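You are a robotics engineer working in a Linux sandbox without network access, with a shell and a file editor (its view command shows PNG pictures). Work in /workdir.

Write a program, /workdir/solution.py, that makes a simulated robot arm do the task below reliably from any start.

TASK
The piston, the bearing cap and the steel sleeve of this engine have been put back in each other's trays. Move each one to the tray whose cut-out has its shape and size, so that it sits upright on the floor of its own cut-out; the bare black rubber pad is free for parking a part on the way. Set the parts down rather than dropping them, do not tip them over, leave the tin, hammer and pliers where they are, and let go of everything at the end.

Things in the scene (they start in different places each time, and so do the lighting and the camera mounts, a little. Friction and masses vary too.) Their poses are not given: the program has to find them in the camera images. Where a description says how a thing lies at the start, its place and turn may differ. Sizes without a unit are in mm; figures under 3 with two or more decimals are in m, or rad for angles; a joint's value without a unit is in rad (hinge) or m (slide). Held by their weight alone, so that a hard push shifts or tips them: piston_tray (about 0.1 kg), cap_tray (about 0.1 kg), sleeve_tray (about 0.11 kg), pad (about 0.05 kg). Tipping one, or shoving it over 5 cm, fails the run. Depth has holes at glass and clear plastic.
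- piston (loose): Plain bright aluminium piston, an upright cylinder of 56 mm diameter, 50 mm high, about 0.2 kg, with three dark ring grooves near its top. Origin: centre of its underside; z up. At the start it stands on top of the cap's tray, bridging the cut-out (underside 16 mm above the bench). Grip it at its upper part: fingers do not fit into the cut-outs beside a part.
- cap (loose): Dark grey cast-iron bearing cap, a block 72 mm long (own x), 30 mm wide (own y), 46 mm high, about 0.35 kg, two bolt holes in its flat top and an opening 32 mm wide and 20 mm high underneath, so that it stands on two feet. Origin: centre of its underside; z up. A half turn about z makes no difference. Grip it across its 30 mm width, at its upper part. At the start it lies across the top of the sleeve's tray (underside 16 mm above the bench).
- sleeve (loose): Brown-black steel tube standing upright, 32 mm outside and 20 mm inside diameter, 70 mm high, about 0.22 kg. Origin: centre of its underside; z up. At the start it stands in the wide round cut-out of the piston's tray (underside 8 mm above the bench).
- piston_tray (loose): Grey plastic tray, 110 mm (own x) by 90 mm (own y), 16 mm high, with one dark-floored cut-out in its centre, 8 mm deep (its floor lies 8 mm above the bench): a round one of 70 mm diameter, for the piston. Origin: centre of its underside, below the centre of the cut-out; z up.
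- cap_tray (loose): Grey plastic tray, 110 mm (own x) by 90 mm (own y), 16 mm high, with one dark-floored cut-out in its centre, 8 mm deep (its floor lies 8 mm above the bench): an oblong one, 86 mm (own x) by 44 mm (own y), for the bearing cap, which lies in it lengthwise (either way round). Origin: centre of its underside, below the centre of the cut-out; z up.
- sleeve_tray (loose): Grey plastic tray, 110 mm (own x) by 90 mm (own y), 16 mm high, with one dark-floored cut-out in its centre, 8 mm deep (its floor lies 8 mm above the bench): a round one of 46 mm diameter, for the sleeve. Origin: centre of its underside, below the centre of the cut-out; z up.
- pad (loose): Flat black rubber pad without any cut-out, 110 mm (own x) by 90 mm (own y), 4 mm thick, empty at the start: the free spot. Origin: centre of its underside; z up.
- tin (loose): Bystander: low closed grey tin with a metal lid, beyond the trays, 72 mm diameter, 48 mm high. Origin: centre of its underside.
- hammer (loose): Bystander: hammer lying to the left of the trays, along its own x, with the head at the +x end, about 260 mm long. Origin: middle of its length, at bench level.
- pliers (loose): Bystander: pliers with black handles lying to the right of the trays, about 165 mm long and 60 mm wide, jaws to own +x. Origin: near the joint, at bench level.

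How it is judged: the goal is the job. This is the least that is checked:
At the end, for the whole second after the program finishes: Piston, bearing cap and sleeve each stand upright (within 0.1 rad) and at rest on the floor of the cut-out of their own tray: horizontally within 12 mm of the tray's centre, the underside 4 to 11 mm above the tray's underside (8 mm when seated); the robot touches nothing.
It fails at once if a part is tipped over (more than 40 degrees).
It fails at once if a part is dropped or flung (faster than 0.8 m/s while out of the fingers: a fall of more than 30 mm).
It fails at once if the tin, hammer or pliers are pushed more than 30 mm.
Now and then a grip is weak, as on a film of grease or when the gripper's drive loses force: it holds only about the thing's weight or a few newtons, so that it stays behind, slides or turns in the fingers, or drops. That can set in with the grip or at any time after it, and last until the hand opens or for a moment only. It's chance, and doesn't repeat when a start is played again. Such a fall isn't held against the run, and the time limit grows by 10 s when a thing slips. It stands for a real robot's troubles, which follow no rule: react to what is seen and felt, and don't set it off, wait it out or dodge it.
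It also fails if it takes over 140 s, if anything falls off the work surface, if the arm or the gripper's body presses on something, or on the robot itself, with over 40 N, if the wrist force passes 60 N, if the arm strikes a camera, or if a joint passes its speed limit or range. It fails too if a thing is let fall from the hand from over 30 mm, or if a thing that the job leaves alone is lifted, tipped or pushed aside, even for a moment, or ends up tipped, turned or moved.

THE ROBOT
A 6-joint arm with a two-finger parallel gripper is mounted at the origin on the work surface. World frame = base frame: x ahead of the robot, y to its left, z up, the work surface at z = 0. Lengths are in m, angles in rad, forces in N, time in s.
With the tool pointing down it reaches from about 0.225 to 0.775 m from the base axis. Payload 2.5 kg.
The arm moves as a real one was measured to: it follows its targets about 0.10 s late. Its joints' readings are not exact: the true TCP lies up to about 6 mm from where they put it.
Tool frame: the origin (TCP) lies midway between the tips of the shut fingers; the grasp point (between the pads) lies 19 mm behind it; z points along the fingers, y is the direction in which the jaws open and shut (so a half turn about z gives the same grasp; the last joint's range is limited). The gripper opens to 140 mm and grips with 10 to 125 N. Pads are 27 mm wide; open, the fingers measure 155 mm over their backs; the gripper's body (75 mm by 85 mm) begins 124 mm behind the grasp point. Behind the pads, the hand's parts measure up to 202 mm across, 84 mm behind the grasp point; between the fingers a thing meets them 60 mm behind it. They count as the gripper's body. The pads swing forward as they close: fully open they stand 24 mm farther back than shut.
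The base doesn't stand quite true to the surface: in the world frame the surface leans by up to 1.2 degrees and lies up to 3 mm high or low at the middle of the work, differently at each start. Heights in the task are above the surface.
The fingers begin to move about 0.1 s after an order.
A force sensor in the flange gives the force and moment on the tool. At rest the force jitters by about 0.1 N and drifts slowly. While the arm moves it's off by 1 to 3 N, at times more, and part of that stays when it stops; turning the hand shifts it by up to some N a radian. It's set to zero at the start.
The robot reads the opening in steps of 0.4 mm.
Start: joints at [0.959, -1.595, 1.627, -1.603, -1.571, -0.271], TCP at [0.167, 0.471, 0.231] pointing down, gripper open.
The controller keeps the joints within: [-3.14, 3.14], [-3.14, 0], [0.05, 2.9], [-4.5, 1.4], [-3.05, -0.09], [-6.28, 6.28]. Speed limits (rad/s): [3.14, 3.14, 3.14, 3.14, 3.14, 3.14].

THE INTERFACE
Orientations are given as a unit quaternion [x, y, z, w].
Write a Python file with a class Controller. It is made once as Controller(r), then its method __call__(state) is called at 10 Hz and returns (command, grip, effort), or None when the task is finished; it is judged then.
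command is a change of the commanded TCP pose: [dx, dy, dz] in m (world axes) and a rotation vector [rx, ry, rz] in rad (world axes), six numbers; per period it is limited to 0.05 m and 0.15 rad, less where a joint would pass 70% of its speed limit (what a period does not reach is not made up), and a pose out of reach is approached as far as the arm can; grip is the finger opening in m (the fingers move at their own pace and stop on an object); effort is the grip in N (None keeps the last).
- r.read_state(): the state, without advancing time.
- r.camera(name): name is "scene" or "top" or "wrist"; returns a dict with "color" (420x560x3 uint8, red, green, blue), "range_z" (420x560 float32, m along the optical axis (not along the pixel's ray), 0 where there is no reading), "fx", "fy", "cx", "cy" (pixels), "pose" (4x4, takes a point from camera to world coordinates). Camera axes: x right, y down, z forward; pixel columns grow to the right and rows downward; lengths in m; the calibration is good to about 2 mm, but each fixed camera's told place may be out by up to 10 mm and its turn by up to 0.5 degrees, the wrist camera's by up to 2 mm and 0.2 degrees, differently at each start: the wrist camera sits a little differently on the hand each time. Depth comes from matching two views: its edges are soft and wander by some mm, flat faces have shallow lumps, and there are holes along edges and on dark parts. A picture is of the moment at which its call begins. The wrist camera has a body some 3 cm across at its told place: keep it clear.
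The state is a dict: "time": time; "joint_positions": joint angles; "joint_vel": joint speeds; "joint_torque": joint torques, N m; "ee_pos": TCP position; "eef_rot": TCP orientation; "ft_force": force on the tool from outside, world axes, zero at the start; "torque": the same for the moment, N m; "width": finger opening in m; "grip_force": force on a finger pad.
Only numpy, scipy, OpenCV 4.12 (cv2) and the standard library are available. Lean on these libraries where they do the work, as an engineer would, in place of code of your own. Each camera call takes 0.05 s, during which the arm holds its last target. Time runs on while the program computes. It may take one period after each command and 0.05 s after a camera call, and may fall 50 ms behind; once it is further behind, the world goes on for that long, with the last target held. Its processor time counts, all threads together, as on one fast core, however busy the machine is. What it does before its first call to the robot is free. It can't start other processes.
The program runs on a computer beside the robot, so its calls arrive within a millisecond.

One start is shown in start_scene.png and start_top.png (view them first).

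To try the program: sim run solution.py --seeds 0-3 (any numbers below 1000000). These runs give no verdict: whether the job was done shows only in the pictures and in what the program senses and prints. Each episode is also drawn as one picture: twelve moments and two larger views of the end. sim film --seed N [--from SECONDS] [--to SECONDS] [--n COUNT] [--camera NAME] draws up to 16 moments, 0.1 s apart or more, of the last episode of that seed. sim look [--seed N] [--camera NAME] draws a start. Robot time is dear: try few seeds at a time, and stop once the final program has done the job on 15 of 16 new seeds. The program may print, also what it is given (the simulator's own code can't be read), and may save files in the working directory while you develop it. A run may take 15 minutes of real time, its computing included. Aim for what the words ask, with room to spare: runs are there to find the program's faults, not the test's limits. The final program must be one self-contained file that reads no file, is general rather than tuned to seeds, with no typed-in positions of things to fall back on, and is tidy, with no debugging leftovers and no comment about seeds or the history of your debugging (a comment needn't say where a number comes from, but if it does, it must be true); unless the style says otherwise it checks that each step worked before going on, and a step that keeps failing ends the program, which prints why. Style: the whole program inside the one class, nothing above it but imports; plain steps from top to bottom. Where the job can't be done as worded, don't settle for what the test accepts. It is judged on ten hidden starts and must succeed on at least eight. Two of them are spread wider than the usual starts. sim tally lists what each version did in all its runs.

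View /workdir/start_scene.png

View /workdir/start_top.png

```bash
cd /workdir; ls -la; sim --help; sim run --help; nproc; python3 -V
```

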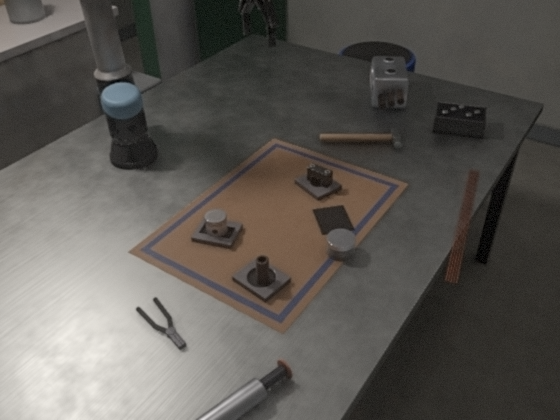

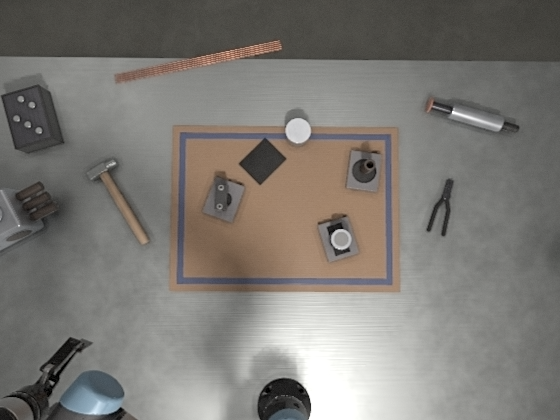

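```text
total 584
drwxr-xr-x  3 agent agent   4096 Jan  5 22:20 .
drwxr-xr-x 23 root  root    4096 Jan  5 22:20 ..
drwxr-xr-x  2 agent agent   4096 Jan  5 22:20 pics
-rw-r--r--  1 agent agent 299447 Jan  1  1970 start_scene.png
-rw-r--r--  1 agent agent 280398 Jan  1  1970 start_top.png
usage: sim [-h] {run,look,film,tally} ...

positional arguments:
  {run,look,film,tally}

options:
  -h, --help            show this help message and exit
usage: sim run [-h] [--seeds SEEDS] [--film] program

positional arguments:
  program

options:
  -h, --help     show this help message and exit
  --seeds SEEDS
  --film
4
Python 3.13.15
```

```bash
cd /workdir; sim look --help; sim film --help; mkdir -p d; cat > cap.py <<'E'
import numpy as np, pickle, time
class Controller:
    def __init__(s,r): s.r=r
    def __call__(s,st):
        d={n:s.r.camera(n) for n in ('scene','top','wrist')}; d['st']=st
        pickle.dump(d,open('d/s%d.pkl'%(time.time()*1000),'wb'))
        np.set_printoptions(precision=3,suppress=True)
        print(st)
        for n in ('scene','top','wrist'): print(n,[d[n][k] for k in ('fx','fy','cx','cy')],d[n]['pose'])
        return None
E
time sim run cap.py --seeds 0-5; ls d pics
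```

```text
usage: sim look [-h] [--seed SEED] [--camera CAMERA]

options:
  -h, --help       show this help message and exit
  --seed SEED
  --camera CAMERA
usage: sim film [-h] [--seed SEED] [--from START] [--to STOP] [--n N]
                [--camera CAMERA]

options:
  -h, --help       show this help message and exit
  --seed SEED
  --from START
  --to STOP
  --n N
  --camera CAMERA
seed 0: ran (1.45 s)
  peaks (forces smoothed over 0.04 s; joint_speed as a share of its limit): {'wrist_N': 0.02, 'joint_speed': 0.0}
  printed:
    {'time': 0.0, 'joint_positions': array([ 0.959, -1.595,  1.627, -1.604, -1.571, -0.271]), 'joint_vel': array([ 0.001, -0.001, -0.003, -0.   , -0.003,  0.   ]), 'joint_torque': array([  0.011, -22.815, -23.702,  -2.673,  -0.027,   0.013]), 'ee_pos': array([0.167, 0.471, 0.231]), 'eef_rot': array([ 0.817,  0.577, -0.   ,  0.   ]), 'ft_force': array([0., 0., 0.]), 'torque': array([-0.   , -0.001,  0.001]), 'grip_force': 0.0, 'width': 0.13986}
    scene [566.9569371414761, 566.9569371414761, 277.4339077322333, 194.50451127693412] [[ 0.83   0.339 -0.443  1.248]
     [ 0.558 -0.495  0.666 -1.   ]
     [ 0.007 -0.8   -0.6    0.979]
     [ 0.     0.     0.     1.   ]]
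    top [419.9688510895942, 419.9688510895942, 277.99458964804467, 209.7627891381422] [[-0.01  -0.995  0.095  0.467]
     [-1.     0.011  0.008  0.005]
     [-0.009 -0.095 -0.995  1.183]
     [ 0.     0.     0.     1.   ]]
    wrist [366.30754685624134, 366.30754685624134, 286.068613488068, 201.63319872468716] [[ 0.943 -0.326 -0.067  0.192]
     [-0.333 -0.924 -0.188  0.533]
     [-0.001  0.2   -0.98   0.454]
     [ 0.     0.     0.     1.   ]]
seed 1: ran (1.45 s)
  peaks (forces smoothed over 0.04 s; joint_speed as a share of its limit): {'wrist_N': 0.04, 'joint_speed': 0.0}
  printed:
    {'time': 0.0, 'joint_positions': array([ 0.959, -1.595,  1.627, -1.604, -1.571, -0.271]), 'joint_vel': array([-0.001,  0.   , -0.002,  0.   ,  0.003,  0.003]), 'joint_torque': array([ -0.44 , -22.021, -23.732,  -2.704,  -0.003,   0.03 ]), 'ee_pos': array([0.167, 0.471, 0.231]), 'eef_rot': array([ 0.817,  0.577,  0.   , -0.   ]), 'ft_force': array([0., 0., 0.]), 'torque': array([0.011, 0.007, 0.004]), 'grip_force': 0.0, 'width': 0.13986}
    scene [566.9569371414761, 566.9569371414761, 277.4339077322333, 194.50451127693412] [[ 0.832  0.318 -0.454  1.267]
     [ 0.554 -0.486  0.675 -1.009]
     [-0.006 -0.814 -0.581  0.935]
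     [ 0.     0.     0.     1.   ]]
    top [419.9688510895942, 419.9688510895942, 277.99458964804467, 209.7627891381422] [[-0.02  -0.996  0.089  0.464]
     [-1.     0.02   0.002  0.032]
     [-0.004 -0.089 -0.996  1.2  ]
     [ 0.     0.     0.     1.   ]]
    wrist [366.30754685624134, 366.30754685624134, 286.068613488068, 201.63319872468716] [[ 0.943 -0.326 -0.067  0.192]
     [-0.333 -0.924 -0.188  0.533]
     [-0.001  0.2   -0.98   0.454]
     [ 0.     0.     0.     1.   ]]
seed 2: ran (1.45 s)
  peaks (forces smoothed over 0.04 s; joint_speed as a share of its limit): {'wrist_N': 0.02, 'joint_speed': 0.0}
  printed:
    {'time': 0.0, 'joint_positions': array([ 0.959, -1.595,  1.627, -1.604, -1.571, -0.271]), 'joint_vel': array([-0.001, -0.001,  0.002,  0.   ,  0.002, -0.002]), 'joint_torque': array([  0.12 , -23.08 , -23.692,  -2.665,  -0.021,  -0.023]), 'ee_pos': array([0.167, 0.471, 0.231]), 'eef_rot': array([ 0.817,  0.577, -0.   ,  0.   ]), 'ft_force': array([0., 0., 0.]), 'torque': array([-0.   ,  0.002,  0.001]), 'grip_force': 0.0, 'width': 0.13986}
    scene [566.9569371414761, 566.9569371414761, 277.4339077322333, 194.50451127693412] [[ 0.831  0.329 -0.449  1.262]
     [ 0.556 -0.503  0.662 -0.993]
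     [-0.008 -0.799 -0.601  0.958]
     [ 0.     0.     0.     1.   ]]
    top [419.9688510895942, 419.9688510895942, 277.99458964804467, 209.7627891381422] [[ 0.014 -0.994  0.106  0.455]
     [-1.    -0.015 -0.01   0.029]
     [ 0.011 -0.106 -0.994  1.208]
     [ 0.     0.     0.     1.   ]]
    wrist [366.30754685624134, 366.30754685624134, 286.068613488068, 201.63319872468716] [[ 0.943 -0.326 -0.067  0.192]
     [-0.333 -0.924 -0.188  0.533]
     [-0.001  0.2   -0.98   0.454]
     [ 0.     0.     0.     1.   ]]
seed 3: ran (1.45 s)
  peaks (forces smoothed over 0.04 s; joint_speed as a share of its limit): {'wrist_N': 0.02, 'joint_speed': 0.0}
  printed:
    {'time': 0.0, 'joint_positions': array([ 0.959, -1.595,  1.627, -1.604, -1.571, -0.271]), 'joint_vel': array([-0.001,  0.001, -0.   ,  0.002, -0.001, -0.001]), 'joint_torque': array([  0.545, -23.244, -23.691,  -2.623,   0.029,  -0.005]), 'ee_pos': array([0.167, 0.471, 0.231]), 'eef_rot': array([ 0.817,  0.577,  0.   , -0.   ]), 'ft_force': array([0., 0., 0.]), 'torque': array([-0.008,  0.001,  0.006]), 'grip_force': 0.0, 'width': 0.13986}
    scene [566.9569371414761, 566.9569371414761, 277.4339077322333, 194.50451127693412] [[ 0.826  0.357 -0.436  1.246]
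     [ 0.564 -0.503  0.655 -1.   ]
     [ 0.015 -0.787 -0.617  0.977]
     [ 0.     0.     0.     1.   ]]
    top [419.9688510895942, 419.9688510895942, 277.99458964804467, 209.7627891381422] [[ 0.024 -0.996  0.09   0.448]
     [-1.    -0.023  0.014  0.022]
     [-0.011 -0.091 -0.996  1.204]
     [ 0.     0.     0.     1.   ]]
    wrist [366.30754685624134, 366.30754685624134, 286.068613488068, 201.63319872468716] [[ 0.943 -0.326 -0.067  0.192]
     [-0.333 -0.924 -0.188  0.533]
     [-0.001  0.2   -0.98   0.454]
     [ 0.     0.     0.     1.   ]]
seed 4: ran (1.45 s)
  peaks (forces smoothed over 0.04 s; joint_speed as a share of its limit): {'wrist_N': 0.02, 'joint_speed': 0.0}
  printed:
    {'time': 0.0, 'joint_positions': array([ 0.959, -1.595,  1.627, -1.603, -1.571, -0.271]), 'joint_vel': array([-0.   ,  0.001, -0.001, -0.001, -0.001,  0.001]), 'joint_torque': array([ -0.32 , -22.11 , -23.755,  -2.696,  -0.055,  -0.018]), 'ee_pos': array([0.167, 0.471, 0.231]), 'eef_rot': array([ 0.817,  0.577, -0.   ,  0.   ]), 'ft_force': array([0., 0., 0.]), 'torque': array([ 0.001, -0.003,  0.013]), 'grip_force': 0.0, 'width': 0.13986}
    scene [566.9569371414761, 566.9569371414761, 277.4339077322333, 194.50451127693412] [[ 0.821  0.323 -0.471  1.274]
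     [ 0.57  -0.498  0.653 -0.967]
     [-0.024 -0.805 -0.593  0.973]
     [ 0.     0.     0.     1.   ]]
    top [419.9688510895942, 419.9688510895942, 277.99458964804467, 209.7627891381422] [[ 0.009 -0.995  0.097  0.46 ]
     [-1.    -0.008  0.013  0.021]
     [-0.012 -0.097 -0.995  1.205]
     [ 0.     0.     0.     1.   ]]
    wrist [366.30754685624134, 366.30754685624134, 286.068613488068, 201.63319872468716] [[ 0.943 -0.326 -0.067  0.192]
     [-0.333 -0.924 -0.188  0.533]
     [-0.001  0.2   -0.98   0.454]
     [ 0.     0.     0.     1.   ]]
seed 5: ran (1.45 s)
  peaks (forces smoothed over 0.04 s; joint_speed as a share of its limit): {'wrist_N': 0.03, 'joint_speed': 0.0}
  printed:
    {'time': 0.0, 'joint_positions': array([ 0.959, -1.595,  1.627, -1.604, -1.571, -0.271]), 'joint_vel': array([ 0.001,  0.003, -0.001, -0.002,  0.001, -0.   ]), 'joint_torque': array([  0.012, -23.183, -23.73 ,  -2.636,  -0.068,   0.015]), 'ee_pos': array([0.167, 0.471, 0.231]), 'eef_rot': array([ 0.817,  0.577,  0.   , -0.   ]), 'ft_force': array([0., 0., 0.]), 'torque': array([-0.013, -0.004, -0.001]), 'grip_force': 0.0, 'width': 0.13986}
    scene [566.9569371414761, 566.9569371414761, 277.4339077322333, 194.50451127693412] [[ 0.827  0.348 -0.442  1.256]
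     [ 0.562 -0.478  0.674 -1.016]
     [ 0.023 -0.806 -0.591  0.953]
     [ 0.     0.     0.     1.   ]]
    top [419.9688510895942, 419.9688510895942, 277.99458964804467, 209.7627891381422] [[-0.019 -0.996  0.091  0.457]
     [-1.     0.019 -0.002  0.021]
     [ 0.    -0.091 -0.996  1.188]
     [ 0.     0.     0.     1.   ]]
    wrist [366.30754685624134, 366.30754685624134, 286.068613488068, 201.63319872468716] [[ 0.943 -0.326 -0.067  0.192]
     [-0.333 -0.924 -0.188  0.533]
     [-0.001  0.2   -0.98   0.454]
     [ 0.     0.     0.     1.   ]]
6 run
d:
s1799187616380.pkl
s1799187616473.pkl
s1799187616494.pkl
s1799187616615.pkl
s1799187619136.pkl
s1799187619196.pkl

pics:

real	0m6.208s
user	0m0.023s
sys	0m0.004s
```

```bash
cd /workdir; cat > v.py <<'E'
import numpy as np,cv2,pickle,glob
def cloud(c):
    z=c['range_z'];v,u=np.indices(z.shape)
    p=np.stack([(u-c['cx'])/c['fx']*z,(v-c['cy'])/c['fy']*z,z],-1)
    return p@c['pose'][:3,:3].T+c['pose'][:3,3], z>0
if __name__=='__main__':
  rows=[]
  for f in sorted(glob.glob('d/s*.pkl')):
    d=pickle.load(open(f,'rb'));c=d['top'];P,ok=cloud(c)
    m=ok&(P[...,0]>.25)&(P[...,0]<.8)&(abs(P[...,1])<.4)
    q=P[m]
    for t in (1,.01,.005,.003):
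        k=np.linalg.lstsq(np.c_[q[:,:2],np.ones(len(q))],q[:,2],rcond=None)[0]
        q=P[m];q=q[abs(q[:,2]-q[:,:2]@k[:2]-k[2])<t]
    h=P[...,2]-P[...,:2]@k[:2]-k[2];print(k,np.median(abs(h[m])))
    im=cv2.applyColorMap(np.clip((h+.01)/.06*255,0,255).astype('u1'),cv2.COLORMAP_TURBO);im[~ok]=0
    rows.append(np.vstack([c['color'][80:320,110:450,::-1],im[80:320,110:450]]))
  cv2.imwrite('o.png',cv2.resize(np.vstack([np.hstack(rows[:3]),np.hstack(rows[3:6])]),None,fx=1.8,fy=1.8))
E
python3 v.py
```

View /workdir/o.png

```text
[-0.03578098  0.04015504  0.03347849] 0.008775184301623544
[-0.00246554  0.01241103  0.00189823] 0.004734676850158125
[-0.03680017  0.01813071  0.02189281] 0.004185654940855573
[-0.04620557  0.04071466  0.03524142] 0.008580183026967371
[-0.03937922  0.03917031  0.02077756] 0.007462634139323694
[-0.03747937  0.00912327  0.02328491] 0.0048488589719456986
```

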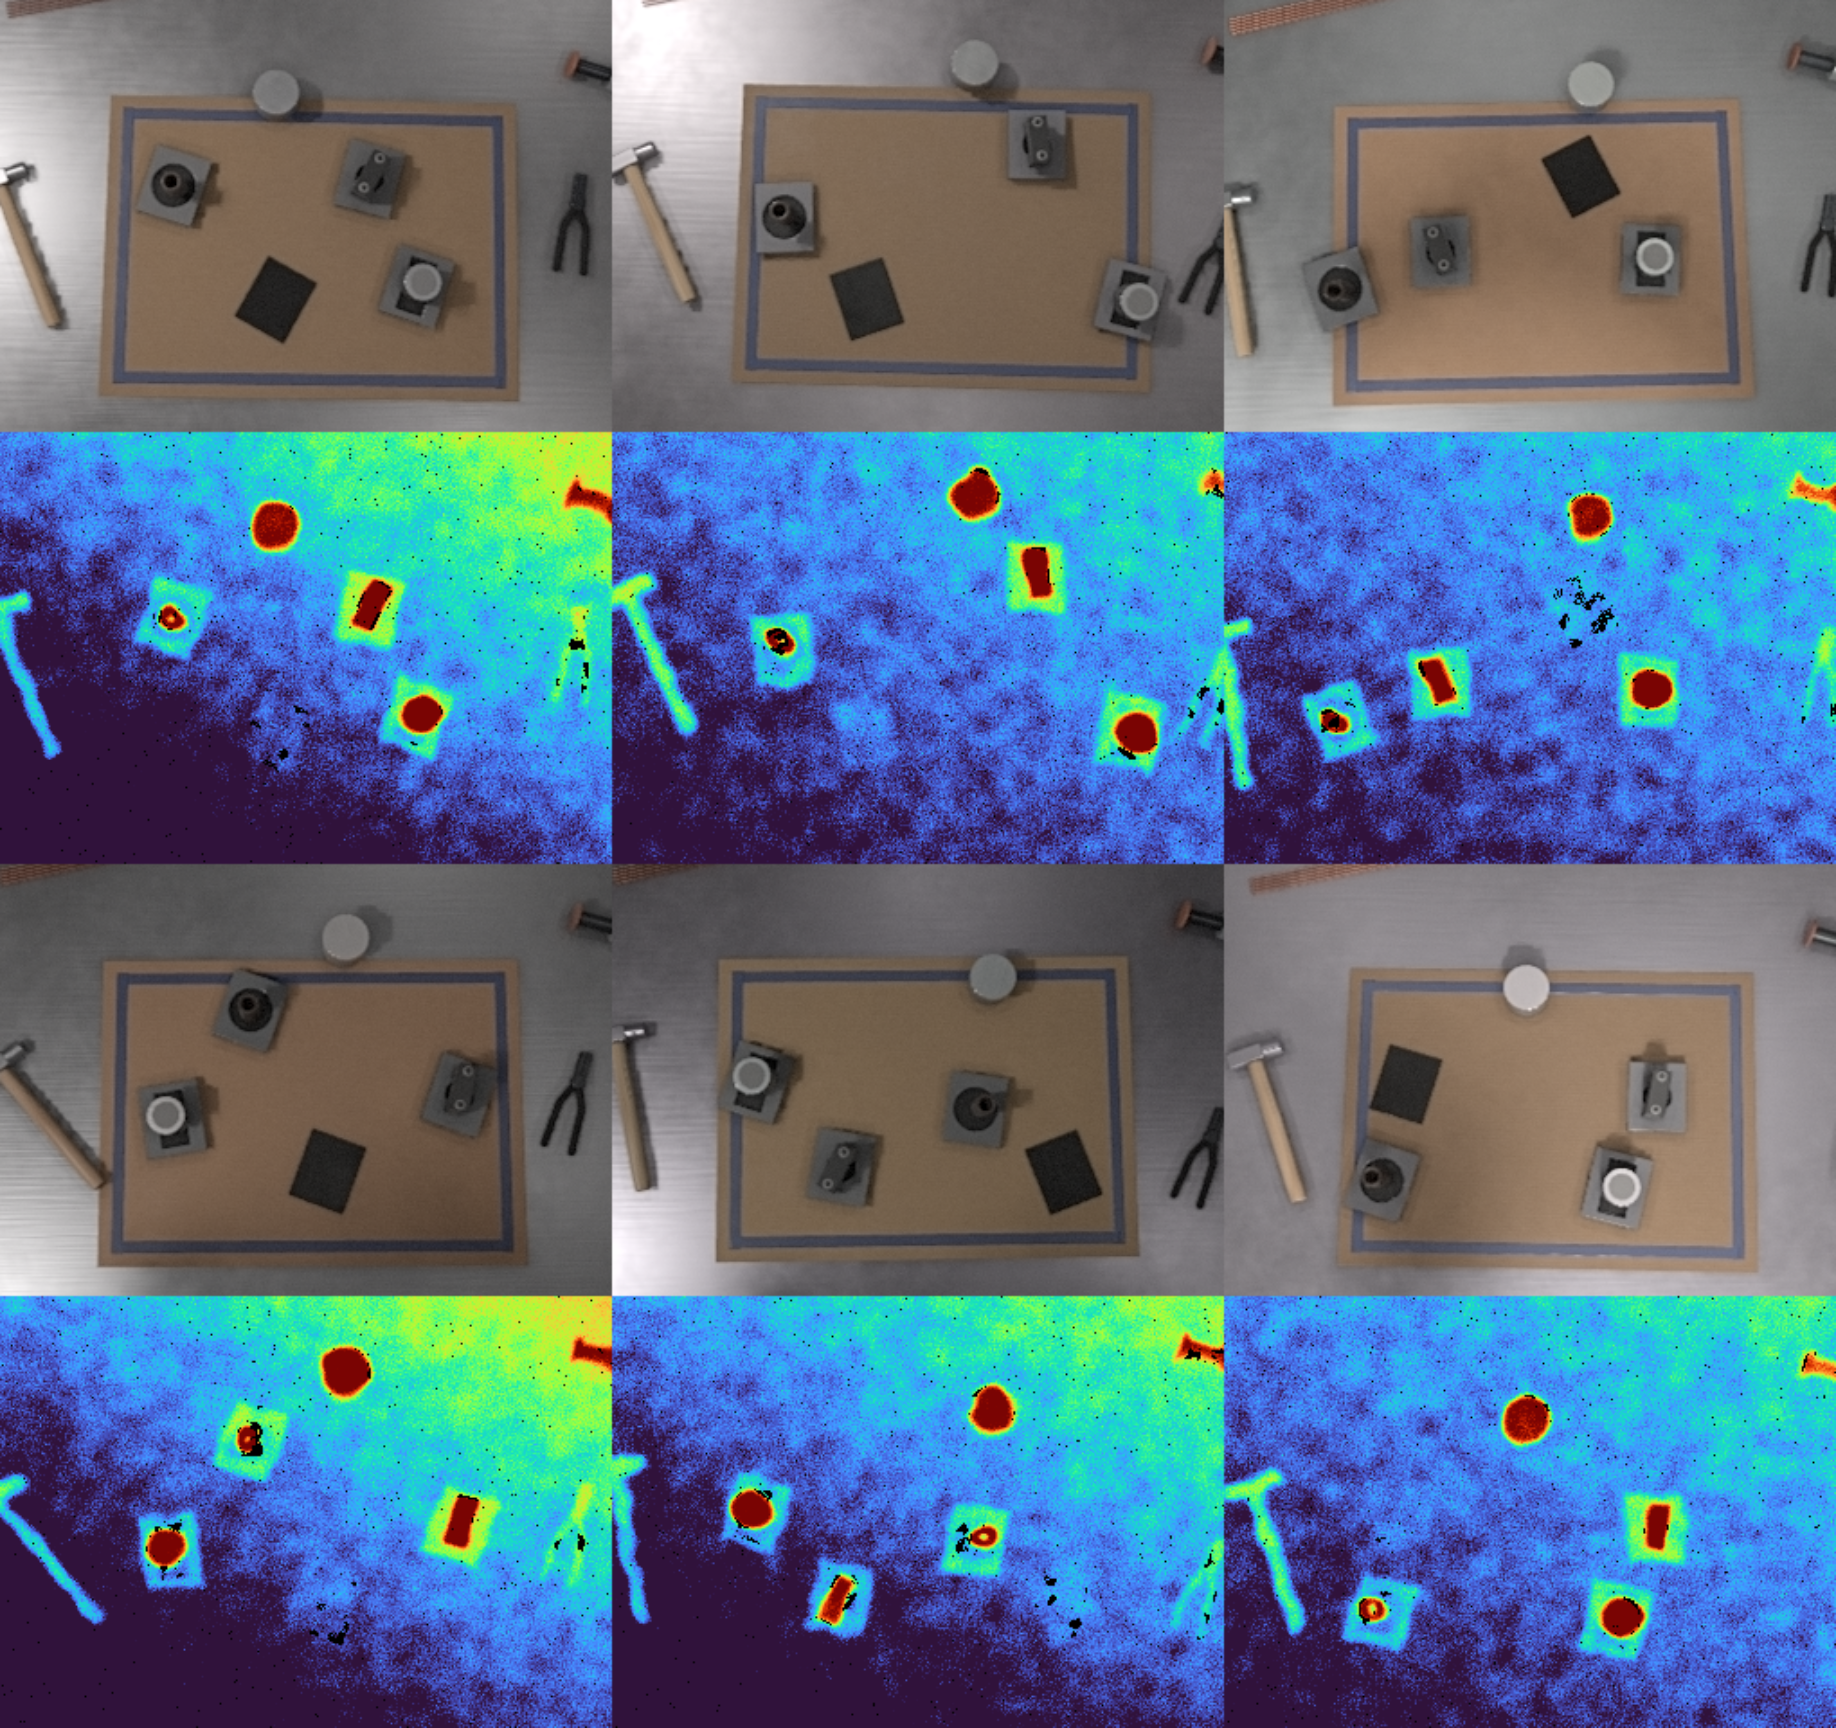

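```bash
cd /workdir; cat > p0.py <<'E'
import numpy as np, cv2
from scipy import ndimage
from scipy.spatial.transform import Rotation
class P:
    def cloud(s,c):
        z=c['range_z'];v,u=np.indices(z.shape)
        p=np.stack([(u-c['cx'])/c['fx']*z,(v-c['cy'])/c['fy']*z,z],-1)
        p=p@c['pose'][:3,:3].T+c['pose'][:3,3]; p[z<=0]=np.nan
        return p
    def plane(s,P):
        q=P[::4,::4].reshape(-1,3);q=q[(abs(q[:,2])<.035)&(np.hypot(q[:,0],q[:,1])<.85)&(q[:,0]>.15)]
        A=np.c_[q[:,:2],np.ones(len(q))];m=np.ones(len(q),bool)
        for t in (.012,.008,.005,.004,.003,.003):
            k=np.linalg.lstsq(A[m],q[m,2],rcond=None)[0]; m=abs(A@k-q[:,2])<t
        return k
    def coarse(s,c):
        P=s.cloud(c);k=s.plane(P);h=P[...,2]-P[...,:2]@k[:2]-k[2]
        L,n=ndimage.label((h>.052)&(h<.1)&(P[...,0]>.25)&(P[...,0]<.75)&(abs(P[...,1])<.4))
        return [np.mean(P[L==i+1],0) for i in range(n) if (L==i+1).sum()>25 and np.median(h[L==i+1])>.056]
E
(cat p0.py; cat <<'E'
import pickle,time
class Controller(P):
    def __init__(s,r): s.r=r; s.g=s.run(); s.cmd=None
    def __call__(s,st):
        s.st=st
        return next(s.g,None)
    def go(s,p,yaw):
        p0=s.p.copy();y0=s.y;n=int(max(np.linalg.norm(p-p0)/.025,abs(yaw-y0)/.08))+3
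        for i in range(1,n+1):
            f=(1-np.cos(np.pi*i/n))/2;q=p0+(p-p0)*f;y=y0+(yaw-y0)*f
            yield np.r_[q-s.p,0,0,y-s.y],.14,None
            s.p=q;s.y=y
        for i in range(6):
            yield np.zeros(6),.14,None
            print(np.round((s.st['ee_pos']-p)*1000,1),s.st['ft_force'].round(1),end='|')
        print()
    def run(s):
        s.p=s.st['ee_pos'].copy();x=Rotation.from_quat(s.st['eef_rot']).as_matrix()[:,0];s.y=np.arctan2(x[1],x[0])
        top=s.r.camera('top');out=[]
        for t in sorted(s.coarse(top),key=lambda t:-t[1]):
            yield from s.go(np.r_[t[:2],.12],0)
            out.append((t,s.st,s.r.camera('wrist')))
        pickle.dump((top,out),open('d/w%d.pkl'%(time.time()*1000),'wb'))
E
) > cap2.py; sim run cap2.py --seeds 6-9
cat > v2.py <<'E'
from p0 import *
import pickle,glob
s=P();rows=[]
for f in sorted(glob.glob('d/w*.pkl')):
    top,out=pickle.load(open(f,'rb'));row=[]
    for t,st,c in out[:3]:
        Q=s.cloud(c);k=s.plane(Q);h=Q[...,2]-Q[...,:2]@k[:2]-k[2];print(t,k,k@[t[0],t[1],1],np.nanmedian(abs(h)))
        im=cv2.applyColorMap(np.clip((np.nan_to_num(h)+.005)/.09*255,0,255).astype('u1'),cv2.COLORMAP_TURBO);im[np.isnan(h)]=0
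        row+=[c['color'][100:340,166:406,::-1],im[100:340,166:406]]
    while len(row)<6: row.append(row[0]*0)
    rows.append(np.hstack(row))
cv2.imwrite('o.png',cv2.resize(np.vstack(rows),None,fx=1.35,fy=1.35));cv2.imwrite('o2.png',np.hstack([c['color'][...,::-1],im]))
E
python3 v2.py
```

View /workdir/o.png

View /workdir/o2.png

```text
seed 6: ran (8.2 s)
  peaks (forces smoothed over 0.04 s; joint_speed as a share of its limit): {'wrist_N': 1.23, 'joint_speed': 0.22}
  printed:
    [-0.3  0.2 -0. ] [ 2.6 -4.5 -0.1]|[-0.  -0.  -0.1] [ 2.7 -4.5  0.2]|[-0. -0. -0.] [ 2.8 -4.4  0.3]|[-0. -0. -0.] [ 2.8 -4.4  0.2]|[-0.  0. -0.] [ 2.9 -4.5  0.1]|[-0. -0. -0.] [ 2.7 -4.7  0.1]|
    [ 0.2  0.6 -0. ] [ 2.6 -4.9  0.1]|[-0.  0. -0.] [ 3.  -4.7  0.1]|[-0.  0. -0.] [ 2.9 -4.3 -0.1]|[-0. -0.  0.] [ 2.9 -4.4 -0.1]|[-0.  0. -0.] [ 2.8 -4.3  0. ]|[ 0. -0.  0.] [ 2.8 -4.5  0. ]|
    [0.8 0.1 0.1] [ 2.8 -4.6  0. ]|[ 0.1 -0.   0.1] [ 2.9 -4.9 -0. ]|[ 0. -0.  0.] [ 2.9 -5.1 -0.1]|[-0.  0. -0.] [ 3.1 -5.  -0.4]|[-0.  0. -0.] [ 3.2 -4.7 -0.2]|[-0.  0. -0.] [ 3.  -4.8 -0.2]|
seed 7: ran (7.7 s)
  peaks (forces smoothed over 0.04 s; joint_speed as a share of its limit): {'wrist_N': 1.29, 'joint_speed': 0.17}
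  printed:
    [-0.3  0.2  0.1] [-0.4 -2.9 -0.4]|[-0. -0. -0.] [-0.5 -3.   0.1]|[-0. -0. -0.] [-0.7 -2.8 -0.1]|[-0. -0. -0.] [-0.7 -3.1  0.2]|[-0. -0.  0.] [-0.8 -3.1  0. ]|[-0. -0.  0.] [-0.7 -2.9  0. ]|
    [-0.6  0.3 -0.1] [-0.9 -3.  -0.2]|[-0.1 -0.  -0.1] [-1.2 -3.2 -0.3]|[-0. -0. -0.] [-1.  -3.2 -0.3]|[-0. -0. -0.] [-1.  -3.2 -0.2]|[-0. -0. -0.] [-1.  -3.2 -0.2]|[-0.  0. -0.] [-1.2 -3.3 -0.3]|
    [-0.1  0.4 -0.1] [-0.8 -3.3  0.2]|[-0.  0. -0.] [-0.7 -2.8 -0.1]|[-0. -0.  0.] [-0.4 -2.8 -0.1]|[-0. -0.  0.] [-0.3 -2.8  0. ]|[-0. -0.  0.] [-0.6 -2.8  0.1]|[-0. -0.  0.] [-0.3 -3.  -0. ]|
seed 8: ran (8.6 s)
  peaks (forces smoothed over 0.04 s; joint_speed as a share of its limit): {'wrist_N': 1.29, 'joint_speed': 0.2}
  printed:
    [-0.3  0.1 -0. ] [-3.1  7.3  0.1]|[-0.  -0.  -0.1] [-3.   7.4  0.1]|[ 0. -0. -0.] [-2.9  7.2  0.1]|[-0. -0. -0.] [-2.9  7.3  0.1]|[ 0.  0. -0.] [-2.8  7.1  0.2]|[ 0. -0. -0.] [-2.9  7.3  0.2]|
    [ 0.2  0.4 -0. ] [-2.5  7.2  0.1]|[ 0. -0. -0.] [-2.   7.7  0.2]|[ 0. -0. -0.] [-2.1  7.5  0.1]|[ 0.  0. -0.] [-2.3  7.6  0.2]|[ 0.  0. -0.] [-2.   7.5 -0.1]|[ 0. -0. -0.] [-2.2  7.7  0.1]|
    [0.8 0.2 0.1] [-2.3  7.3 -0. ]|[ 0.1 -0.   0. ] [-2.1  7.3 -0.1]|[-0. -0.  0.] [-1.7  7.3 -0.2]|[ 0. -0. -0.] [-1.7  7.5 -0.1]|[ 0. -0. -0.] [-1.9  7.4 -0.2]|[ 0. -0.  0.] [-1.7  7.3 -0.2]|
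seed 9: ran (7.4 s)
  peaks (forces smoothed over 0.04 s; joint_speed as a share of its limit): {'wrist_N': 1.24, 'joint_speed': 0.21}
  printed:
    [-0.3  0.3  0.1] [-3.6 -2.9 -0.2]|[-0.  0.  0.] [-3.6 -2.5 -0.3]|[0. 0. 0.] [-3.6 -2.5 -0.1]|[0. 0. 0.] [-3.6 -2.4 -0.2]|[ 0.  0. -0.] [-3.6 -2.5 -0.3]|[0. 0. 0.] [-3.8 -2.4 -0.2]|
    [-0.6  0.2 -0.1] [-3.  -2.9 -0.7]|[-0.  -0.  -0.1] [-3.3 -2.7 -0.8]|[ 0.  0. -0.] [-3.2 -2.5 -0.6]|[0. 0. 0.] [-3.2 -2.6 -0.6]|[ 0.  0. -0.] [-3.3 -2.6 -0.8]|[0. 0. 0.] [-3.4 -2.5 -0.5]|
    [-0.2  0.5 -0.1] [-2.8 -2.7 -0. ]|[-0.  -0.  -0.1] [-3.6 -2.2 -0.1]|[ 0.  0. -0.] [-3.4 -2.1  0.1]|[0. 0. 0.] [-3.5 -2.  -0.2]|[0. 0. 0.] [-3.3 -2.1  0.1]|[0. 0. 0.] [-3.4 -1.9 -0.3]|
seed 6 drawn, picture: /workdir/pics/film_10_6.png
seed 7 drawn, picture: /workdir/pics/film_10_7.png
seed 8 drawn, picture: /workdir/pics/film_10_8.png
seed 9 drawn, picture: /workdir/pics/film_10_9.png
4 run
[0.37451068 0.28303289 0.06094325] [-0.00119653  0.01506884 -0.00357876] 0.00023810366592900587 0.0009647423464647655
[0.52889197 0.17439508 0.06679128] [-0.00158677  0.01811983 -0.0023971 ] -7.631904817774829e-05 0.0008882696609457834
[ 0.58485281 -0.1465432   0.05659165] [ 0.001187    0.02362211 -0.00201741] -0.004784843666307423 0.0009422517784036708
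[0.40527991 0.22756325 0.05492467] [-0.01902773 -0.00697716  0.00323535] -0.006063955489187495 0.0009378396396332984
[0.61589709 0.14478252 0.05950543] [-0.01933872 -0.00487274  0.00412106] -0.008495090255110818 0.0009725328564983158
[ 0.67453533 -0.05876286  0.05596205] [-0.02008503 -0.0020514   0.00562977] -0.007797741408110464 0.0009852000530751418
[0.65074491 0.15645118 0.06692033] [-0.01621844 -0.00029302  0.00506794] -0.005531963247977074 0.0009178155962242989
[ 0.53254695 -0.17699945  0.06575564] [-0.01284267  0.0057012   0.00393697] -0.0039114678105371 0.0008539714929730394
[ 0.35523169 -0.24808115  0.06671732] [-0.00852849  0.00754879  0.002437  ] -0.002465298019850877 0.0008917340397435651
[0.64464974 0.0633922  0.06539148] [-0.02399706  0.00927625  0.01398313] -0.0008985272734721352 0.0009277374056266413
[ 0.5672677  -0.13409776  0.06153911] [-0.02118481  0.01262936  0.01334059] -0.0003704402284130052 0.0010152902089885889
[ 0.39291988 -0.19152113  0.06335221] [-0.01804418  0.0144691   0.01193889] 0.0020778383826198094 0.0008825535430863965
```

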